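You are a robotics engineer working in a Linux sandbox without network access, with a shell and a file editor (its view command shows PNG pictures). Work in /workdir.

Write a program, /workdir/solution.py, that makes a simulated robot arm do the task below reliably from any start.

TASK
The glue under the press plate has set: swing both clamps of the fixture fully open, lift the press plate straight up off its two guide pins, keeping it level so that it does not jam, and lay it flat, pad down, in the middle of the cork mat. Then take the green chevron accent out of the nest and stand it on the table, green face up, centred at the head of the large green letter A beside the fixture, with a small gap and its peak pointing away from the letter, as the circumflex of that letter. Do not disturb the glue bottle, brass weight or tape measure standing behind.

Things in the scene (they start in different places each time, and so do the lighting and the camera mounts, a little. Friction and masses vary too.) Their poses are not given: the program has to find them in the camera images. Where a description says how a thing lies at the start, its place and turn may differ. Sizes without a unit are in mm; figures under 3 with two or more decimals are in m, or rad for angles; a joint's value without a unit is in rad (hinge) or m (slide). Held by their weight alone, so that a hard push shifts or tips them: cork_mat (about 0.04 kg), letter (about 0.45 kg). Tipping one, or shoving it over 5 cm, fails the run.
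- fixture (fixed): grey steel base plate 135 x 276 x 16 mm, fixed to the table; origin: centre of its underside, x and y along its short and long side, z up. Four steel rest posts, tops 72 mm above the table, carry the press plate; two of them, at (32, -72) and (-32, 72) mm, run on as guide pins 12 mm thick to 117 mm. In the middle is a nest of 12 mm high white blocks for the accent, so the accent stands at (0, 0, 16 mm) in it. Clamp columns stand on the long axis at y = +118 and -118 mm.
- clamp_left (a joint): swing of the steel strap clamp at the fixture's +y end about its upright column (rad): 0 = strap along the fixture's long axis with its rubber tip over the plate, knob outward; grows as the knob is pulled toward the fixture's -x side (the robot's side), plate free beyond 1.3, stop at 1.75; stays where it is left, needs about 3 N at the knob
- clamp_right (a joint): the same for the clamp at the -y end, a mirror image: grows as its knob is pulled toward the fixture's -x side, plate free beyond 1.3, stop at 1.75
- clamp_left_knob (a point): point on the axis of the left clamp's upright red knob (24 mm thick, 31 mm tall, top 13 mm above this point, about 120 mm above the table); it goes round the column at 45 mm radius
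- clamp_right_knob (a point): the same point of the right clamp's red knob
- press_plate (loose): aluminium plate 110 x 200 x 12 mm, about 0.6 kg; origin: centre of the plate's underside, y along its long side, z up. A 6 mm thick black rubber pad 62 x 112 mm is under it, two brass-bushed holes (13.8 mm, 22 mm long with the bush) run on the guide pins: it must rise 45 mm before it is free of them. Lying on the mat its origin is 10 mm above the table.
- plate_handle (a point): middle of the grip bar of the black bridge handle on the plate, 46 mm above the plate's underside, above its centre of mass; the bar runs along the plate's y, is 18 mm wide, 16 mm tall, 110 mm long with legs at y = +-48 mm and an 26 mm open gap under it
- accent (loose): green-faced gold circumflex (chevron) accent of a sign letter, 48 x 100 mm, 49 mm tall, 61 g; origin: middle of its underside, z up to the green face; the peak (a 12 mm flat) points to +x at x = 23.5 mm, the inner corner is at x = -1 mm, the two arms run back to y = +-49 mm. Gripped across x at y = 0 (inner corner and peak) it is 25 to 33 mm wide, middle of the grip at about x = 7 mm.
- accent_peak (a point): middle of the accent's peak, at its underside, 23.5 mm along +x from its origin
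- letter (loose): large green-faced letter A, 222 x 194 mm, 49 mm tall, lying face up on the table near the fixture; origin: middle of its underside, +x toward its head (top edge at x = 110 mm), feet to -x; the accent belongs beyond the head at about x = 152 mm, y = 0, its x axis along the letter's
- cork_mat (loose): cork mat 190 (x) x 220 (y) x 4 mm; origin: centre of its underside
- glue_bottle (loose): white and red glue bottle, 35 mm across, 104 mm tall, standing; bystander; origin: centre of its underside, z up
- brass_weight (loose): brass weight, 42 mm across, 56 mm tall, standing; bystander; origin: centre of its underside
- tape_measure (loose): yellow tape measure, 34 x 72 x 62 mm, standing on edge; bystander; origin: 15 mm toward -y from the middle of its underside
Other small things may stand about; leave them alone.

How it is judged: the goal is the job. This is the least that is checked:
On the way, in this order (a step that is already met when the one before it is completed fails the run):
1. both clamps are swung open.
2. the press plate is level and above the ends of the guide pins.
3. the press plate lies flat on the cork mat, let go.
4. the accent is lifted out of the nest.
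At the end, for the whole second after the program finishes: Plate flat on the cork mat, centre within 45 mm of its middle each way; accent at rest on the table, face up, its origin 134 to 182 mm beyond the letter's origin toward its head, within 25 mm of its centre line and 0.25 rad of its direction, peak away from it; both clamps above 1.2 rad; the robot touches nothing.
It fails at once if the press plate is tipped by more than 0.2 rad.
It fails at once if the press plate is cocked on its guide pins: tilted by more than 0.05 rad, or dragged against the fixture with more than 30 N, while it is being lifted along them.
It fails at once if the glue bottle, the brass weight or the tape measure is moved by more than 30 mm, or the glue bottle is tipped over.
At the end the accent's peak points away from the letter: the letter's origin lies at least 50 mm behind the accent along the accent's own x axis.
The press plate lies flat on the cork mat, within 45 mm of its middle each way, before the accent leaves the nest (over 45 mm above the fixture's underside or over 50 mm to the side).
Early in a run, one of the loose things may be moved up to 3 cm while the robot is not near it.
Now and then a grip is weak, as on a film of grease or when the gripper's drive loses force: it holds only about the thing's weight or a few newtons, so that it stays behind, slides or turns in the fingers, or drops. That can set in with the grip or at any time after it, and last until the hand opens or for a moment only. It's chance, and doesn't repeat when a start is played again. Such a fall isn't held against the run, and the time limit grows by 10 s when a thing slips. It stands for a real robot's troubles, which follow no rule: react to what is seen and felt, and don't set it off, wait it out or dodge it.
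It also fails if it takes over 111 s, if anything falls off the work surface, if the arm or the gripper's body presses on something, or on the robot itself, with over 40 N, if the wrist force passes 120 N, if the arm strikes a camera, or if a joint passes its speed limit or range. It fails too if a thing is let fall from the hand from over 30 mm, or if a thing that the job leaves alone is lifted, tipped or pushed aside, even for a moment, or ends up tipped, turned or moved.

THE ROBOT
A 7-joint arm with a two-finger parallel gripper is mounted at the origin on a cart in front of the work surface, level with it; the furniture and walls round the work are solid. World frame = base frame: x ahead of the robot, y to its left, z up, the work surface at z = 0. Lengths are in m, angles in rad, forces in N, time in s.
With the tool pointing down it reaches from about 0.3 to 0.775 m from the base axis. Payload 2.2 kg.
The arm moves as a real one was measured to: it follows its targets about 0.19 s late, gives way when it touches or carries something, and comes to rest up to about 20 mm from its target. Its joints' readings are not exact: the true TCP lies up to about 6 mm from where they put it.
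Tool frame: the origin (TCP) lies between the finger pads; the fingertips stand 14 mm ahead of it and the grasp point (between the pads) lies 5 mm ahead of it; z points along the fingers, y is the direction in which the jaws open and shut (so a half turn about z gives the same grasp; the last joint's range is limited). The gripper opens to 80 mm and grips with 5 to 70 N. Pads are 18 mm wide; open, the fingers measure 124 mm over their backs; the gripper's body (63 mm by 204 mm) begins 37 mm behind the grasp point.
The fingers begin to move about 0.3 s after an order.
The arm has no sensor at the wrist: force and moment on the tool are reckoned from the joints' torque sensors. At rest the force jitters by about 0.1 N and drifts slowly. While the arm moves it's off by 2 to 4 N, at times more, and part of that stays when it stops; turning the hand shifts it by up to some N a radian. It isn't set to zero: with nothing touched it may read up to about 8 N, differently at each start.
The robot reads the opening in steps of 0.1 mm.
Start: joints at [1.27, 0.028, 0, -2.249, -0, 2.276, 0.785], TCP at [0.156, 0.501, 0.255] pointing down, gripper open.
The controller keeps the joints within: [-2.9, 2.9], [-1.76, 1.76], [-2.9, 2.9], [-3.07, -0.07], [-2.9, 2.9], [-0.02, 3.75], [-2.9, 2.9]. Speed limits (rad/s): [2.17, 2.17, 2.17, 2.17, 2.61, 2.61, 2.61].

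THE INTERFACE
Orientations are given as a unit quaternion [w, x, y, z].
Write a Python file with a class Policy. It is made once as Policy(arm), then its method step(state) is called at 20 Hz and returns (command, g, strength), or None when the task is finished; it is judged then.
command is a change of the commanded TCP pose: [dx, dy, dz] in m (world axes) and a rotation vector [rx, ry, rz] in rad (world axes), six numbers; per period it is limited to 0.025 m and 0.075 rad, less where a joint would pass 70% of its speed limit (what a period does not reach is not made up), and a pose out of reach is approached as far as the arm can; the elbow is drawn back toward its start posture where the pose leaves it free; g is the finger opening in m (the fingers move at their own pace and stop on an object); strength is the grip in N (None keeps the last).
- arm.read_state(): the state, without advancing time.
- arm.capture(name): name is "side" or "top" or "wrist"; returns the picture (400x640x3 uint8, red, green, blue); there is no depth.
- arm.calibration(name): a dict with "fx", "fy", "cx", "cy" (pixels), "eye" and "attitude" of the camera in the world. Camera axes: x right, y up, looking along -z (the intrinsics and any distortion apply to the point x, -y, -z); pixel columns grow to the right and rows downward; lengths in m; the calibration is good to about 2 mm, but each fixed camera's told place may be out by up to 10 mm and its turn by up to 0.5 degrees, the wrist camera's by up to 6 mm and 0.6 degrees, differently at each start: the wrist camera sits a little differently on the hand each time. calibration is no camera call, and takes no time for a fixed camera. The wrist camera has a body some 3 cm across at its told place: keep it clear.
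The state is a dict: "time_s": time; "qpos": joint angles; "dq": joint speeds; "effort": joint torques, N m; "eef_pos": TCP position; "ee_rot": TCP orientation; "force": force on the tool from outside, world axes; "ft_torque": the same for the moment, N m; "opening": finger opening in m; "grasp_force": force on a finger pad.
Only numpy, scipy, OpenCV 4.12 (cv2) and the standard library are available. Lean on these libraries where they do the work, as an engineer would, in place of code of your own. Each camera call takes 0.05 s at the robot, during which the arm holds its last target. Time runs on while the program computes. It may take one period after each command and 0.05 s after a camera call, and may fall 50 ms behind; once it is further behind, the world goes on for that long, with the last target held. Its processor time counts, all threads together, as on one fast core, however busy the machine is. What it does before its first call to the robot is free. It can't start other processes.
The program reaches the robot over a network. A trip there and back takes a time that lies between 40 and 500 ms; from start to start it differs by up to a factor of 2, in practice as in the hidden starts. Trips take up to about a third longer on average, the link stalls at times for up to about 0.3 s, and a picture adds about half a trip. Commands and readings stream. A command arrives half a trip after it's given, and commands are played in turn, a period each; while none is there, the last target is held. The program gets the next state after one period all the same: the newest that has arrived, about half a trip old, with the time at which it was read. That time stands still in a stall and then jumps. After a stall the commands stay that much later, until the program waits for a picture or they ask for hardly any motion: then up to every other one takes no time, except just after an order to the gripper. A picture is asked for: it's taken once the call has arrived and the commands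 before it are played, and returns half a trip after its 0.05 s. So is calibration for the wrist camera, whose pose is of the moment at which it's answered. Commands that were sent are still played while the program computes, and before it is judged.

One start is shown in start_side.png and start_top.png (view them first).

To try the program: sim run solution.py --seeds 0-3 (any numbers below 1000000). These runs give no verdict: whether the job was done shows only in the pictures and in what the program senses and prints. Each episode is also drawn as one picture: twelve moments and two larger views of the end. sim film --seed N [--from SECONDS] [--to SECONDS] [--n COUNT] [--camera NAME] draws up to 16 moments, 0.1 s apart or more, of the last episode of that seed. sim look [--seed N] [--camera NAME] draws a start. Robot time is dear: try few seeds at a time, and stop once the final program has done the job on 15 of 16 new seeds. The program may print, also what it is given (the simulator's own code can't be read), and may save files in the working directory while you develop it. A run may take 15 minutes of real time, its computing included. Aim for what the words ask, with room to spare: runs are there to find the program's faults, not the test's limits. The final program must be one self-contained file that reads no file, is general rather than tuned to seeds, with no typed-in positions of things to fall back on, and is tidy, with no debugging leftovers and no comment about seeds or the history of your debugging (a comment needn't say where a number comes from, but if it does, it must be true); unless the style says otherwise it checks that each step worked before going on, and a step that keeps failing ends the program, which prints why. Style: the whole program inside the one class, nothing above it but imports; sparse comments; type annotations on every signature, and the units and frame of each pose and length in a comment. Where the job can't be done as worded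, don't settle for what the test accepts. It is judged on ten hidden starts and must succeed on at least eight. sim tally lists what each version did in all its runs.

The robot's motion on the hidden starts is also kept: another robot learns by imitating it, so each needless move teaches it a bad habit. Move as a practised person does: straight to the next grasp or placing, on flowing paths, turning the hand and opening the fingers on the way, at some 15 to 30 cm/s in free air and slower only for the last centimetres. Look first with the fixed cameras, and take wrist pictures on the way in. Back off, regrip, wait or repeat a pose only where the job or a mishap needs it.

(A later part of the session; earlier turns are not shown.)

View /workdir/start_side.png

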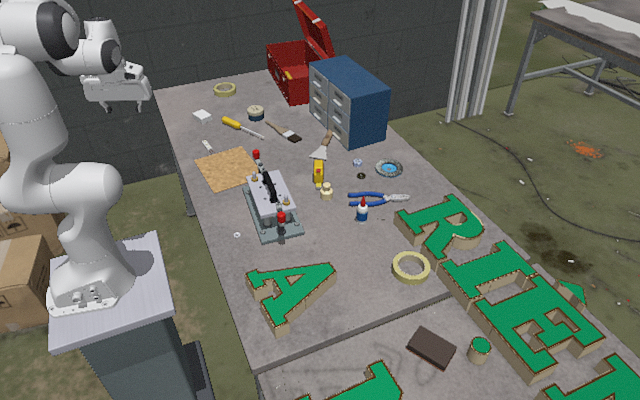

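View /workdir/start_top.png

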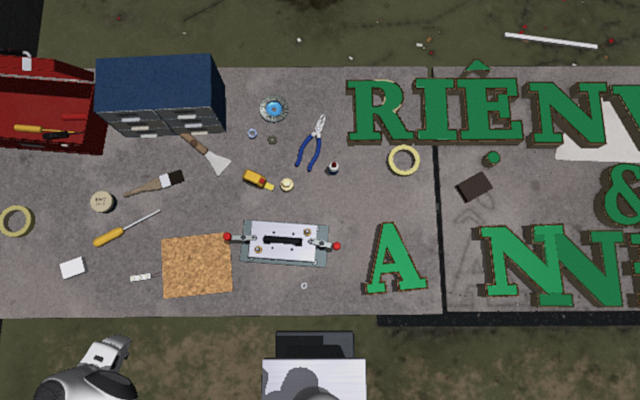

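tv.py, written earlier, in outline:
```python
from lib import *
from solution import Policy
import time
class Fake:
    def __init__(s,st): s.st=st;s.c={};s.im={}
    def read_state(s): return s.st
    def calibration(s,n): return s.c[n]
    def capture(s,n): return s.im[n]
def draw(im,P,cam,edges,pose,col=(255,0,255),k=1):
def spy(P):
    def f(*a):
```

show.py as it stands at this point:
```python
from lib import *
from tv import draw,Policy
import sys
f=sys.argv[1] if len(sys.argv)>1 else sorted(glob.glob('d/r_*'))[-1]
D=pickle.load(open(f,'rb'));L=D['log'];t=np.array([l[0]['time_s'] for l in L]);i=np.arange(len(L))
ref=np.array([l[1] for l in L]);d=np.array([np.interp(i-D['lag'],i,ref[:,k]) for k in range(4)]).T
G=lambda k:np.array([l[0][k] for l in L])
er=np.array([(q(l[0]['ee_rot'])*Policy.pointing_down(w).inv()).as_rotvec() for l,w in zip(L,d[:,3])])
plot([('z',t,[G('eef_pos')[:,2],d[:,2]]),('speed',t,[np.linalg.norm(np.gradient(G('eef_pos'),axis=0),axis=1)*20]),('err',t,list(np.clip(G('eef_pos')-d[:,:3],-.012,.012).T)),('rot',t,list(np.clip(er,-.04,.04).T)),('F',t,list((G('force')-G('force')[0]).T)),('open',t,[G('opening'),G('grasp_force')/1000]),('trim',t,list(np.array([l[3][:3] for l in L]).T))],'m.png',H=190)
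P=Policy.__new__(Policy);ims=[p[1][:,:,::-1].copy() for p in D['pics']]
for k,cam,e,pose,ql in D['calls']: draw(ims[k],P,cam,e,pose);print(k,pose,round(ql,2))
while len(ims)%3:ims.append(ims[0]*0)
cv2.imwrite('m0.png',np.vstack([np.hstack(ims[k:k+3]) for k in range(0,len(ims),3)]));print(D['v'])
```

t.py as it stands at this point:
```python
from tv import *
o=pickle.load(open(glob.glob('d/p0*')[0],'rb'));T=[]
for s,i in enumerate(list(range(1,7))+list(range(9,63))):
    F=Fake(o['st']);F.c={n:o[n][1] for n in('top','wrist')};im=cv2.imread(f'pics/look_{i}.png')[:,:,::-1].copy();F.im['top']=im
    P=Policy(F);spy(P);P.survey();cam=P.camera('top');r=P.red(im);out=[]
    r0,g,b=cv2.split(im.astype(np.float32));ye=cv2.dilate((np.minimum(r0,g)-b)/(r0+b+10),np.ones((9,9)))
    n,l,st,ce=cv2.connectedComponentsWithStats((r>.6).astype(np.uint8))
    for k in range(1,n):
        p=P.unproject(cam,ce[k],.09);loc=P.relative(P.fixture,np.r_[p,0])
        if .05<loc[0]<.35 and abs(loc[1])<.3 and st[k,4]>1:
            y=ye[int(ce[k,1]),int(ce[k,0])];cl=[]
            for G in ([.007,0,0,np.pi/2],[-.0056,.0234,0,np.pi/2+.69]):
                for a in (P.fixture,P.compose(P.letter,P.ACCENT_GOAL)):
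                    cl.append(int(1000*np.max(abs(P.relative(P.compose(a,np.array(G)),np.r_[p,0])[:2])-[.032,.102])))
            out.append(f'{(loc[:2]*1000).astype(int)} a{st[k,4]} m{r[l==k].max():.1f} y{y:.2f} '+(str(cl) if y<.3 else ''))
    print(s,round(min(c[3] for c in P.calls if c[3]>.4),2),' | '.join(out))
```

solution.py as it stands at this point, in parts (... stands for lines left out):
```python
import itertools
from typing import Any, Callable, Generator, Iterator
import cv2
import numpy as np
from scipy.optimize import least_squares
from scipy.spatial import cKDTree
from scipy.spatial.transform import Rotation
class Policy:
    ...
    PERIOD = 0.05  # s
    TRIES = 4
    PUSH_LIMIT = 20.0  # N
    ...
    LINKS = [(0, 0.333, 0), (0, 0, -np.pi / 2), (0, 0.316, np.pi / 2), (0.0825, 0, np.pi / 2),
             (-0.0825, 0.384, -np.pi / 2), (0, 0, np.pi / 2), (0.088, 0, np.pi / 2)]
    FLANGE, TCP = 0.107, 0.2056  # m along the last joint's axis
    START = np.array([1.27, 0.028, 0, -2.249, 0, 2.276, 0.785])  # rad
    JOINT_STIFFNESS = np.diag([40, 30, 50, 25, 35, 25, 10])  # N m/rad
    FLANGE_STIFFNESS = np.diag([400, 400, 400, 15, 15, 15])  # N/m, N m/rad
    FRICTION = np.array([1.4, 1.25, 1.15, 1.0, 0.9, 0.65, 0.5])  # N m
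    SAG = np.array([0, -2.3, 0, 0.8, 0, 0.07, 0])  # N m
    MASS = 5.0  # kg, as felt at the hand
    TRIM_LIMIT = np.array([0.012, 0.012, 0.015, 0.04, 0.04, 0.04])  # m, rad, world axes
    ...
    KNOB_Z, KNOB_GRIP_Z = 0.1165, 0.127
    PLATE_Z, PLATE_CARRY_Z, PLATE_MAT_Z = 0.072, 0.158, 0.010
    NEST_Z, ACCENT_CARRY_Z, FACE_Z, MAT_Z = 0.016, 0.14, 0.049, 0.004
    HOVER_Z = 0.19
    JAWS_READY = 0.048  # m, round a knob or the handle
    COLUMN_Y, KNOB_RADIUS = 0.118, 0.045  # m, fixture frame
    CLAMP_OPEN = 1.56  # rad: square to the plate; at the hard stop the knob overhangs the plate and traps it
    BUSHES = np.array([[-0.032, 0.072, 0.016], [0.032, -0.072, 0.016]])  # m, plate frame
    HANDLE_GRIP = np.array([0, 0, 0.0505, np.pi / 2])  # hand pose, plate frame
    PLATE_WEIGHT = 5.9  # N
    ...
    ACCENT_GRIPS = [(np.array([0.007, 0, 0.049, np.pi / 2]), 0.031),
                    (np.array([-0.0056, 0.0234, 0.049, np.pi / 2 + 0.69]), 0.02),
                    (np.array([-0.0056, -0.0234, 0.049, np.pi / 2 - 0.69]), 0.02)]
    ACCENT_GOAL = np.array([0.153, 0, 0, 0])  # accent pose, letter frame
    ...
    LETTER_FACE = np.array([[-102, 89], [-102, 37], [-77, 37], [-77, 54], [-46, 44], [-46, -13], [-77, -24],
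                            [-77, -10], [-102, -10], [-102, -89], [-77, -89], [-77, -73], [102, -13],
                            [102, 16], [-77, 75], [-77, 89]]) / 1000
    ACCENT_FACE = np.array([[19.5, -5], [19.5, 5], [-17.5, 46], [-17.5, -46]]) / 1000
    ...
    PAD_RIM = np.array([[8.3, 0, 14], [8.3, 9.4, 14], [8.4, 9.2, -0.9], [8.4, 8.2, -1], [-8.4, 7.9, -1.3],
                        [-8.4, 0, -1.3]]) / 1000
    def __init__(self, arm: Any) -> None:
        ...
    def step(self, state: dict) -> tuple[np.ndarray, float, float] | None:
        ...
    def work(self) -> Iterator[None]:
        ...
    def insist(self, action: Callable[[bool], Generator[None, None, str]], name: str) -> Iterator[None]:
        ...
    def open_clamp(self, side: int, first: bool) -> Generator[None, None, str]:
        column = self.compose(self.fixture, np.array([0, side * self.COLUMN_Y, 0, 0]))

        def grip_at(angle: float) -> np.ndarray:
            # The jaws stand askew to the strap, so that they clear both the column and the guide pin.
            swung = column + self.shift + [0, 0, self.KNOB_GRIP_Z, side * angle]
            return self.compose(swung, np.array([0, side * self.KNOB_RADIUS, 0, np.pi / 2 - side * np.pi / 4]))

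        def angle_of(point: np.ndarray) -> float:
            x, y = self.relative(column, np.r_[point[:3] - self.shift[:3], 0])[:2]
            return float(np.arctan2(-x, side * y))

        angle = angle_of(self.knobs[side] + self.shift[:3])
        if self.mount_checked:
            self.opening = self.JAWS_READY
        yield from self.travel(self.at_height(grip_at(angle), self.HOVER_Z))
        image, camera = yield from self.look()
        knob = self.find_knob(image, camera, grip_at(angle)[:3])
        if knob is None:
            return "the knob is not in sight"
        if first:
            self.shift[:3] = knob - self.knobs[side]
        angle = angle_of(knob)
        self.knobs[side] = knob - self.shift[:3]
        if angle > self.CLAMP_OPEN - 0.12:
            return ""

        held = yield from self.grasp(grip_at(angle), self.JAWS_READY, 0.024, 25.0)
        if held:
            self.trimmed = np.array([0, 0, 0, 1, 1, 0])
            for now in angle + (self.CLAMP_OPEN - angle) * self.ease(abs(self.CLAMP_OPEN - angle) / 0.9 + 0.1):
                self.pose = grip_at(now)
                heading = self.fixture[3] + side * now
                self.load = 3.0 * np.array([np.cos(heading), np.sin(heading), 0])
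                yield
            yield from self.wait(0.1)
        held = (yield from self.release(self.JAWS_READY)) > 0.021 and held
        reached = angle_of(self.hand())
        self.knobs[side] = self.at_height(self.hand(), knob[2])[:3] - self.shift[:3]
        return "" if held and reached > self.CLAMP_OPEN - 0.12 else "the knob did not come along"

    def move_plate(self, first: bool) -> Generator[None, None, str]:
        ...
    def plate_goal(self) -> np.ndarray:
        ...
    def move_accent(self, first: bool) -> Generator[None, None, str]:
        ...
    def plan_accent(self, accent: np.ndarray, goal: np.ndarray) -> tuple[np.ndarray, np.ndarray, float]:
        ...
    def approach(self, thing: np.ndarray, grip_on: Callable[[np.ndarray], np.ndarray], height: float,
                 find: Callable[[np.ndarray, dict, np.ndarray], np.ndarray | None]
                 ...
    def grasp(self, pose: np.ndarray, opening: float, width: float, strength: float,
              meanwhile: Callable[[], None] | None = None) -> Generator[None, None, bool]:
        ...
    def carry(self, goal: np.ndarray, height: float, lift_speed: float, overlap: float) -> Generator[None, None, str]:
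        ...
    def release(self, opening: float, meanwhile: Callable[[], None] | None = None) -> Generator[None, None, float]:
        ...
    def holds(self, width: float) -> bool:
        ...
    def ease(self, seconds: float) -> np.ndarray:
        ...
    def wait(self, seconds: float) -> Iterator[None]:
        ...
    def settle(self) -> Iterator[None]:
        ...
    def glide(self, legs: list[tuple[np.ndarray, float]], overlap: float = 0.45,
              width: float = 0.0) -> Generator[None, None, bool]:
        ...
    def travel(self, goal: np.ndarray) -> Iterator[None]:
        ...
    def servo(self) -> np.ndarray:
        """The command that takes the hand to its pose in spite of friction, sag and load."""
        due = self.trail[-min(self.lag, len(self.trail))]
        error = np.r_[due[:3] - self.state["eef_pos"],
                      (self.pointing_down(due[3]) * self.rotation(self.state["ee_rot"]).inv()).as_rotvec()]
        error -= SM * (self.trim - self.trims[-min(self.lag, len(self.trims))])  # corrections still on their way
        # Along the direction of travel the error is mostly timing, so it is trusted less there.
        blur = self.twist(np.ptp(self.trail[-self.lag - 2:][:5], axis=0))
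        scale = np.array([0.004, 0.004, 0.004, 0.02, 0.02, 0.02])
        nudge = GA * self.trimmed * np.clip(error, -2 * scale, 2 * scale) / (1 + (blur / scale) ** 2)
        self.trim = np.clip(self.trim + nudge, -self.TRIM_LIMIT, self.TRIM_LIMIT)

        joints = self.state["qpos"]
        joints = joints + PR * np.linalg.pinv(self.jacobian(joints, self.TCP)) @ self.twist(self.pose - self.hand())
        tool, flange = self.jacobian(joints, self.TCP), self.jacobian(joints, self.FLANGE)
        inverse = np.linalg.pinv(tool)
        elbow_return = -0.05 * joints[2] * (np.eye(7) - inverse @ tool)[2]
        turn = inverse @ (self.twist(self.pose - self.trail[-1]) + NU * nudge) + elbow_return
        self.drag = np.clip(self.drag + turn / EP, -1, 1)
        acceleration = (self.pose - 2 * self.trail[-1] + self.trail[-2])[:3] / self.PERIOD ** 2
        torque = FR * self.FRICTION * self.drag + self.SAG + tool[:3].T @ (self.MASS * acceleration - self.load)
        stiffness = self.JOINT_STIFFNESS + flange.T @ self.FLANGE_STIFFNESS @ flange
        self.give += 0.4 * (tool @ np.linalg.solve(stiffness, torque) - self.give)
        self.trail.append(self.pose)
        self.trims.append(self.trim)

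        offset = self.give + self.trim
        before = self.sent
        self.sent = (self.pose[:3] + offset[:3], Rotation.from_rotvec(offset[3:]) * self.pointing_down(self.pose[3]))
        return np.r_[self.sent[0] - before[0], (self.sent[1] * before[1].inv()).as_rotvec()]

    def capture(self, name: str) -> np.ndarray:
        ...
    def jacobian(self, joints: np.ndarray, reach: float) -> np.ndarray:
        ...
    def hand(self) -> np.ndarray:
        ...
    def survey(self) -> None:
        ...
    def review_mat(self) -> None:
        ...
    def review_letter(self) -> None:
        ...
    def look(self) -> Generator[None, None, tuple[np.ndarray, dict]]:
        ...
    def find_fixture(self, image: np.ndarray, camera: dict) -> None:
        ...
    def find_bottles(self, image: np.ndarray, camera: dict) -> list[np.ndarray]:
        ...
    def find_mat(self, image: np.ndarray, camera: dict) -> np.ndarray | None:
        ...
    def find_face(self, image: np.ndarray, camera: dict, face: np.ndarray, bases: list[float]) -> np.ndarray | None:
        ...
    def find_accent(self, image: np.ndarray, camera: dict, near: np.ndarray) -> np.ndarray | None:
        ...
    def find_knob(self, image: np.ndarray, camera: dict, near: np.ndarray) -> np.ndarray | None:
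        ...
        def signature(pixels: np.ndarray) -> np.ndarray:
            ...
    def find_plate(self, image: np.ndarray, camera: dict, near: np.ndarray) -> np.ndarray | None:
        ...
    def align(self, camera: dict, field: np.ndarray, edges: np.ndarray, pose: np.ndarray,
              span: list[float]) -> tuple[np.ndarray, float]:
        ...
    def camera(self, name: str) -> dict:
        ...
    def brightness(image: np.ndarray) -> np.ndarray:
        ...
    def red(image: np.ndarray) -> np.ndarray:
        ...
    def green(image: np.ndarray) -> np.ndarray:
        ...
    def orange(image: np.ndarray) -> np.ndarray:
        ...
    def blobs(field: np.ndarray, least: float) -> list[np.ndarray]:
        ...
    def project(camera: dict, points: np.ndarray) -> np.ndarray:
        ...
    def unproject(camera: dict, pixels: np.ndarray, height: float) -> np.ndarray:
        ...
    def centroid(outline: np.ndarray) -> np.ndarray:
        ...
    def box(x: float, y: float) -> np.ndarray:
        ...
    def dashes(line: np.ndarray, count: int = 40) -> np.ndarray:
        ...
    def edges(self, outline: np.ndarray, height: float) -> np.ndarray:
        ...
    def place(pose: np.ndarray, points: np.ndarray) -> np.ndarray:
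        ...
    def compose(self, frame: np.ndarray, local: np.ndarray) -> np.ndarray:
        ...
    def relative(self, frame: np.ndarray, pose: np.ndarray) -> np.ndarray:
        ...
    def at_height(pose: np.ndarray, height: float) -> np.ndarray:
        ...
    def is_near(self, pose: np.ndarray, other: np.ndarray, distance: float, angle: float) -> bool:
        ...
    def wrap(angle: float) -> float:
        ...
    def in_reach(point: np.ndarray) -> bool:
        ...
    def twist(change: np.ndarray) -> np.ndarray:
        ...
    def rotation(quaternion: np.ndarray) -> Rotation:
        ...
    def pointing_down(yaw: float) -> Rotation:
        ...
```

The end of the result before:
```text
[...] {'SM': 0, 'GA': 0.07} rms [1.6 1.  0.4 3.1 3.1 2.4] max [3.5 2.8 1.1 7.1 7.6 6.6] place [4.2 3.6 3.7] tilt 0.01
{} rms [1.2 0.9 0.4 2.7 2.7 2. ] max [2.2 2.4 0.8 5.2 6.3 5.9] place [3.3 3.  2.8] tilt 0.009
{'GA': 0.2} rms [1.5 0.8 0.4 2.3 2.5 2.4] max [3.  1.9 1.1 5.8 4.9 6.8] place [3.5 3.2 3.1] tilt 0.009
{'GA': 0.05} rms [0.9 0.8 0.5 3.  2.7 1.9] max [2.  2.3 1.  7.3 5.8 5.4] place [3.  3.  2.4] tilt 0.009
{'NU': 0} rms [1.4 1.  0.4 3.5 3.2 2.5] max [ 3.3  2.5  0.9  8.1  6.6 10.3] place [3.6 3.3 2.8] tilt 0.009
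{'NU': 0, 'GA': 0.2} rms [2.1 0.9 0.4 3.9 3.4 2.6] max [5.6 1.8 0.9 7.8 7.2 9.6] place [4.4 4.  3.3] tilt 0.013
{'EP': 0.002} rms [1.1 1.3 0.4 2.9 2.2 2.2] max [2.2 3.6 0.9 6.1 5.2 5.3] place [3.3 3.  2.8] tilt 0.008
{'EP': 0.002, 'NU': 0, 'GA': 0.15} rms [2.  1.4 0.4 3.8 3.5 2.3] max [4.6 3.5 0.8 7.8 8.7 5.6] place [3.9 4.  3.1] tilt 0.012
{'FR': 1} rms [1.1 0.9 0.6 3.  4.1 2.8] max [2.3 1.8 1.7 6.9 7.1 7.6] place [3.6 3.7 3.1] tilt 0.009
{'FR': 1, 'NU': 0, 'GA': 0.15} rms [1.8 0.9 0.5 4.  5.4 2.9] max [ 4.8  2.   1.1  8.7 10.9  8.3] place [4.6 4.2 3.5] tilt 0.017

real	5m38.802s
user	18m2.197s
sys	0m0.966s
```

```bash
cd /workdir; python3 - <<'E'
exec(open('ed.py').read())
for a,b in (("SM * (self.trim - self.trims[-min(self.lag, len(self.trims))])","self.trim - self.trims[-min(self.lag, len(self.trims))]"),("GA *","0.08 *"),("PR * ",""),("NU * ",""),("/ EP","/ 0.004"),("FR * self","0.85 * self")): rep(a,b)
rep("if angle > self.CLAMP_OPEN - 0.12:","if abs(angle - self.CLAMP_OPEN) < 0.1:")
rep("reached > self.CLAMP_OPEN - 0.12","abs(reached - self.CLAMP_OPEN) < 0.1")
rep("self.load = 3.0 * np.array","self.load = np.copysign(3.0, self.CLAMP_OPEN - angle) * np.array")
save()
E
cat > audit.py <<'E'
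from tv import *
import sys
for f in sorted(glob.glob('d/r_*'))[-int(sys.argv[1]):]:
    D=pickle.load(open(f,'rb'));L=D['log'];v=D['v'];P=Policy(Fake(L[0][0]));G=lambda k:np.array([l[0][k] for l in L])
    tops=[p for p in D['pics'] if p[0]=='top'];P.arm.c['top']=tops[-1][3];cam=P.camera('top');ang=[]
    for b in P.blobs(P.red(tops[-1][1]),18):
        x,y=P.relative(v['fixture'],np.r_[P.unproject(cam,P.centroid(b),.1165),0])[:2]
        if abs(x+.045)<.02 and .09<abs(y)<.15: ang.append((int(np.sign(y)),round(float(np.arctan2(-x,abs(y)-.118)),2)))
    gf=G('grasp_force');on=np.flatnonzero(np.diff((gf>8).astype(int))==1)+1;Pz=G('eef_pos');F=G('force');o=[]
    for i in on:o.append((round(L[i][0]['time_s'],1),round(G('opening')[min(i+3,len(L)-1)]*1000,1),round(float(np.linalg.norm(Pz[min(i+2,len(L)-1)]-Pz[i-5])*1000),1)))
    i=np.flatnonzero(gf>45)
    if len(i):
        i=i[0];j=i+np.argmax(Pz[i:,2]>Pz[i,2]+.05);T=np.array([q(l[0]['ee_rot']).as_matrix() for l in L[i:j+1]])
        lift=f'tilt {np.hypot(T[:,0,2],T[:,1,2]).max():.3f} xy {np.linalg.norm(Pz[i:j+1,:2]-Pz[i,:2],axis=1).max()*1000:.1f} Fxy {np.linalg.norm(F[i:j+1,:2]-F[i-8,:2],axis=1).max():.1f} Fz {(F[i:j+1,2]-F[i-8,2]).min():.1f}'
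    else: lift=''
    last=[c for c in D['calls'] if c[0]==len(D['pics'])-1];fin_=''
    if len(last)>1:
        a=max(last[:-1],key=lambda c:c[4]);fin_=f'accent {(P.relative(last[-1][3],a[3])*1000).round()} q {a[4]:.2f} {last[-1][4]:.2f}'
    print(f[-15:],ang,[tuple(map(float,k)) for k in o],'\n    ',lift,fin_,'minq',[round(max(c[4] for c in D['calls'] if c[0]==k),2) for k in sorted({c[0] for c in D['calls']})])
E
sim run dev.py --seeds 0-3; python3 audit.py 4
```

```text
seed 0: ran (35.13 s, 0.11 s of it while the program computed)
  peaks (forces smoothed over 0.04 s; joint_speed as a share of its limit): {'wrist_N': 9.98, 'joint_speed': 0.49}
  printed:
    Done.
    /workdir/d/r_17992236047.pkl lag 8 shift [ 0.0002 -0.0027  0.0026  0.0561] mount [ 0.079  -0.0172 -0.0739]
seed 1: ran (34.63 s, 0.05 s of it while the program computed)
  peaks (forces smoothed over 0.04 s; joint_speed as a share of its limit): {'wrist_N': 8.38, 'joint_speed': 0.48}
  printed:
    Done.
    /workdir/d/r_17992236165.pkl lag 8 shift [ 0.0143 -0.0131  0.0032  0.043 ] mount [ 0.0781 -0.0109 -0.0745]
seed 2: ran (34.67 s)
  peaks (forces smoothed over 0.04 s; joint_speed as a share of its limit): {'wrist_N': 11.37, 'joint_speed': 0.51}
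  printed:
    Done.
    /workdir/d/r_17992236138.pkl lag 8 shift [-0.0016 -0.0041  0.0025  0.0417] mount [ 0.0805 -0.0155 -0.076 ]
seed 3: ran (34.53 s, 0.06 s of it while the program computed)
  peaks (forces smoothed over 0.04 s; joint_speed as a share of its limit): {'wrist_N': 9.19, 'joint_speed': 0.48}
  printed:
    Done.
    /workdir/d/r_17992236044.pkl lag 9 shift [0.0052 0.0062 0.0027 0.0441] mount [ 0.0754 -0.0152 -0.0732]
seed 0 drawn, picture: /workdir/pics/film_10_0.png
seed 1 drawn, picture: /workdir/pics/film_10_1.png
seed 2 drawn, picture: /workdir/pics/film_10_2.png
seed 3 drawn, picture: /workdir/pics/film_10_3.png
4 run
17992236044.pkl [(1, 1.54), (-1, 1.57)] [(5.1, 23.5, 3.6), (11.5, 23.5, 0.9), (17.5, 17.7, 0.5), (27.1, 30.2, 0.9)] 
     tilt 0.004 xy 2.1 Fxy 4.1 Fz -8.5 accent [153.  -1.   0.  97.] q 0.90 0.97 minq [0.98, 0.89, 0.94, 0.98, 0.91, 0.97]
17992236047.pkl [(-1, 1.52), (1, 1.57)] [(5.3, 23.5, 3.0), (11.4, 23.5, 0.5), (17.6, 17.7, 1.5), (27.2, 29.7, 0.2)] 
     tilt 0.004 xy 1.7 Fxy 4.0 Fz -8.1 accent [157.   0.   0.  70.] q 0.91 0.99 minq [0.99, 0.88, 0.93, 0.99, 0.92, 0.99]
17992236138.pkl [(-1, 1.5), (1, 1.54)] [(4.9, 23.5, 4.3), (11.1, 23.5, 0.2), (16.9, 17.7, 2.1), (27.4, 30.1, 0.7)] 
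     tilt 0.009 xy 2.5 Fxy 5.1 Fz -8.2 accent [151.  -2.   0.  73.] q 0.91 0.99 minq [0.98, 0.85, 0.94, 0.98, 0.92, 0.99]
17992236165.pkl [(1, 1.58), (-1, 1.6)] [(4.8, 23.5, 2.7), (11.1, 23.5, 1.4), (16.9, 17.7, 0.4), (27.5, 29.5, 0.6)] 
     tilt 0.004 xy 1.8 Fxy 3.8 Fz -9.5 accent [155.  -1.   0.  26.] q 0.90 0.99 minq [0.99, 0.96, 0.94, 0.99, 0.91, 0.99]
```

```bash
cd /workdir; cat > tilt.py <<'E'
from tv import *
import sys
from scipy.ndimage import map_coordinates as mc
for f in sorted(glob.glob('d/r_*'))[-int(sys.argv[1]):]:
    D=pickle.load(open(f,'rb'));P=Policy(Fake(D['log'][0][0]));v=D['v'];m=D['mount']
    k=[i for i,p in enumerate(D['pics']) if p[0]=='top'][1]-1
    n,im,st,_=D['pics'][k];T=q(st['ee_rot']).as_matrix();cam=dict(m,eye=st['eef_pos']+T@m['eye'],axes=T@m['axes'])
    pl=P.at_height(v['fixture'],.072)+v['shift'];E=P.dashes(np.c_[np.vstack([P.box(.11,.2),P.box(.11,.2)[0]]),[.012]*5],400);g=cv2.GaussianBlur(P.brightness(im),(0,0),.6)
    pr=lambda x,X:P.project(cam,R.from_rotvec(x[3:]).apply(P.place(np.r_[0,0,0,pl[3]],X))+pl[:3]+x[:3]);x=np.zeros(6)
    for r in (7,4,2):
        u=pr(x,E[:,0]);t=pr(x,E[:,1])-u;nn=t[:,::-1]*[1,-1]/np.linalg.norm(t,axis=1)[:,None];s=np.arange(-r,r+.1,.25);p=u[:,None]+s[:,None]*nn[:,None]
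        gr=abs(np.gradient(mc(g,[p[...,1],p[...,0]],order=3,mode='nearest'),axis=1));ok=gr.max(1)>.06;tg=u+s[gr.argmax(1),None]*nn
        x=least_squares(lambda x:((pr(x,E[:,0])-tg)*nn).sum(1)[ok],x,loss='cauchy',f_scale=.5,x_scale=.01).x
    acc=[c for c in D['calls'] if len(c[2])==90 and np.ptp(c[2][:,0,1])<.1 and c[4]>.8]
    print(f[-15:],x[:3]*1000,x[3:],'| accent yaw nest-fix',round(acc[0][3][3]-pl[3],3),'xy',P.relative(pl,acc[0][3])[:2]*1000,'final',acc[-1][3][3].round(3),'hand',round(D['log'][-1][1][3]-np.pi/2,3),'letter',D['calls'][-1][3][3].round(3))
E
python3 tilt.py 7; python3 show.py d/r_17992236044.pkl >/dev/null
```

View /workdir/m0.png

View /workdir/m.png

```text
Traceback (most recent call last):
  File "/workdir/tilt.py", line 15, in <module>
    print(f[-15:],x[:3]*1000,x[3:],'| accent yaw nest-fix',round(acc[0][3][3]-pl[3],3),'xy',P.relative(pl,acc[0][3])[:2]*1000,'final',acc[-1][3][3].round(3),'hand',round(D['log'][-1][1][3]-np.pi/2,3),'letter',D['calls'][-1][3][3].round(3))
                                                                 ~~~^^^
IndexError: list index out of range
```

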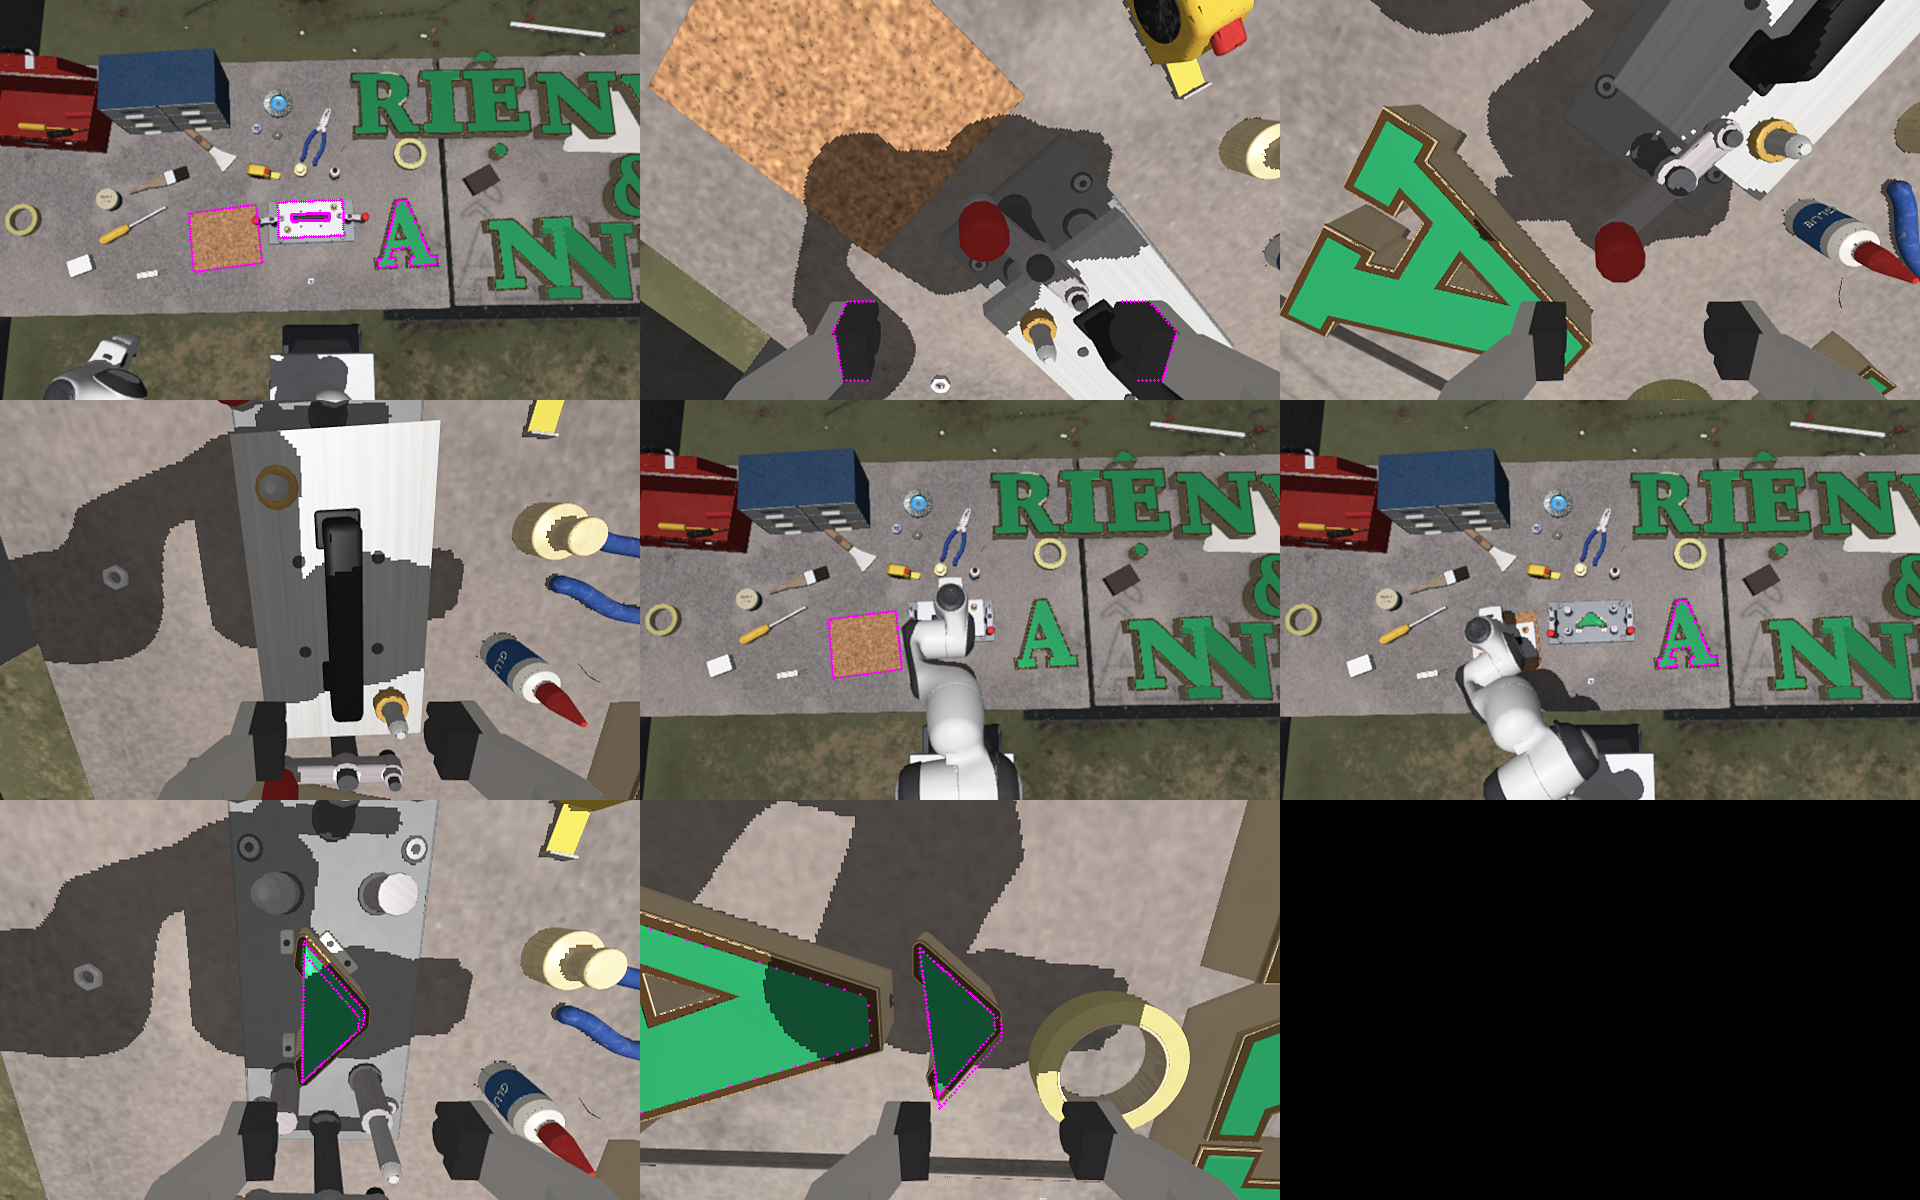

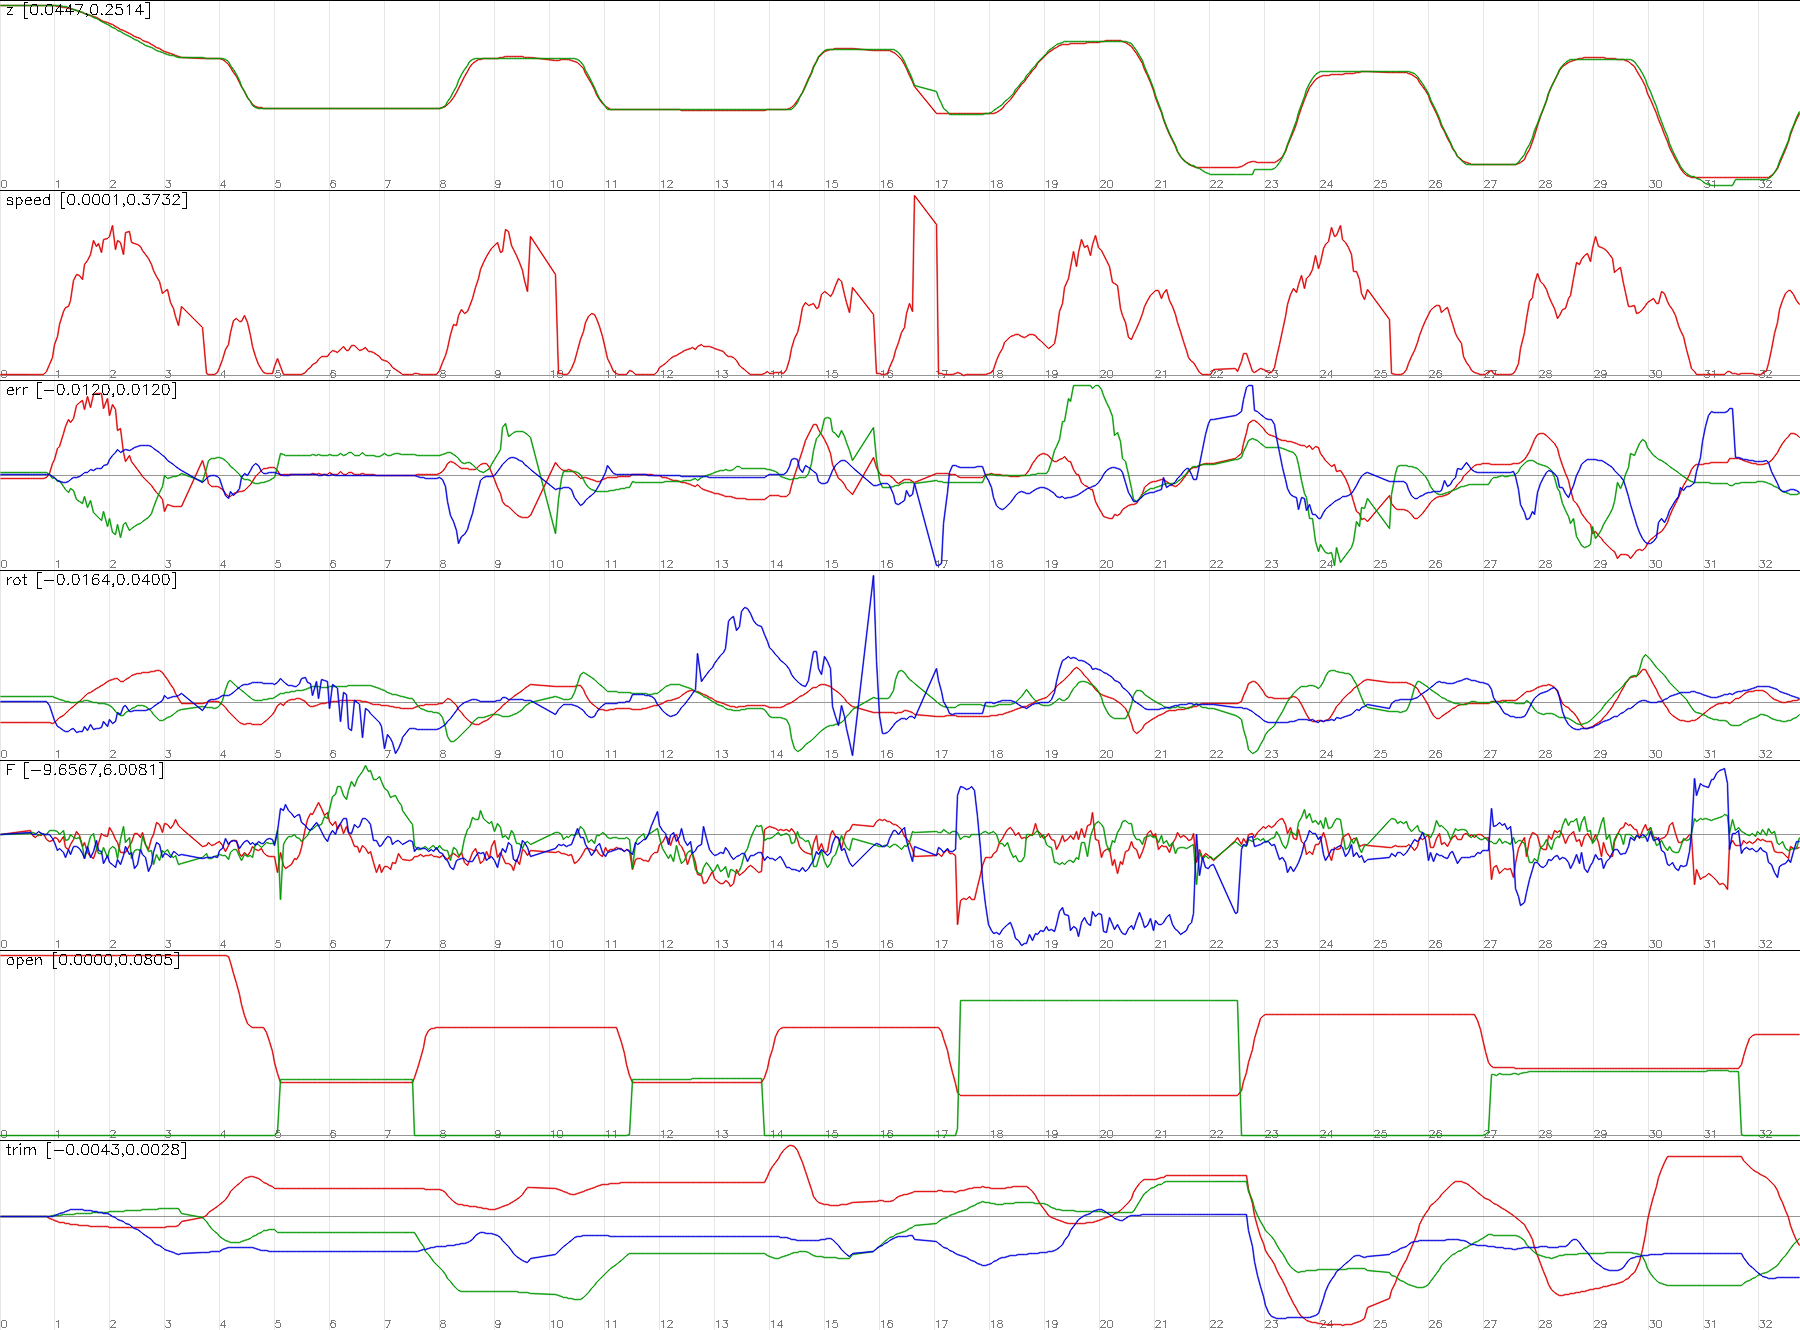

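```bash
cd /workdir; sed -i "s/^    acc=\[c for/    if len(D['pics'])<8: print(x[:3]*1000,x[3:]);continue\n    acc=[c for/" tilt.py; python3 tilt.py 7; cat > t.py <<'E'
from tv import *
o=pickle.load(open(glob.glob('d/p0*')[0],'rb'));out=[]
for s,i in enumerate(list(range(1,7))+list(range(9,63))):
    F=Fake(o['st']);F.c={n:o[n][1] for n in('top','wrist')};im=cv2.imread(f'pics/look_{i}.png')[:,:,::-1].copy();F.im['top']=im
    P=Policy(F);P.survey();cam=P.camera('top');g=P.compose(P.letter,P.ACCENT_GOAL)
    G=np.mgrid[.09:-.05:-.001,.1:-.1:-.001];pts=np.stack([G[0],G[1],0*G[0]],-1)
    r=cv2.remap(im,P.project(cam,P.place(g,pts)).astype(np.float32),None,cv2.INTER_CUBIC)[:,:,::-1].copy()
    cv2.polylines(r,[np.int32([[100-y,90-x] for x,y in [(23.5,6),(-17.5,50),(-24,31),(-1,0),(-24,-31),(-17.5,-50),(23.5,-6)]])],True,(255,0,255));cv2.putText(r,str(s),(3,135),0,.5,(255,255,255));out.append(r)
cv2.imwrite('m.png',np.vstack([np.hstack(out[i:i+10]) for i in range(0,60,10)]))
E
python3 t.py
```

View /workdir/m.png

```text
[ 0.1009 -0.5237 -2.097 ] [-0.0251 -0.0042  0.001 ]
17992229018.pkl [ 0.199  -0.5588 -2.5961] [-0.027  -0.0113  0.0005] | accent yaw nest-fix -0.02 xy [1.1632 0.0747] final 0.041 hand -2.394 letter 0.039
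[ 0.1947 -0.4515 -2.2159] [-0.0191 -0.0122  0.0004]
17992236044.pkl [ 0.1291 -0.514  -2.2555] [-0.024  -0.0043  0.0009] | accent yaw nest-fix -0.019 xy [-0.8306  0.5598] final 0.169 hand 0.08 letter 0.072
17992236047.pkl [ 0.0128 -0.5143 -1.6013] [-0.0195  0.0272 -0.0003] | accent yaw nest-fix -0.017 xy [-0.7496  0.4091] final 0.112 hand 0.056 letter 0.041
17992236138.pkl [ 0.174  -0.5648 -2.4236] [-0.0216 -0.0141  0.0001] | accent yaw nest-fix -0.016 xy [-1.0915  0.6389] final 0.147 hand 0.082 letter 0.074
17992236165.pkl [ 0.1642 -0.5803 -2.5769] [-0.025  -0.008   0.0011] | accent yaw nest-fix -0.011 xy [0.2411 0.7669] final 0.025 hand 0.016 letter -0.001
```

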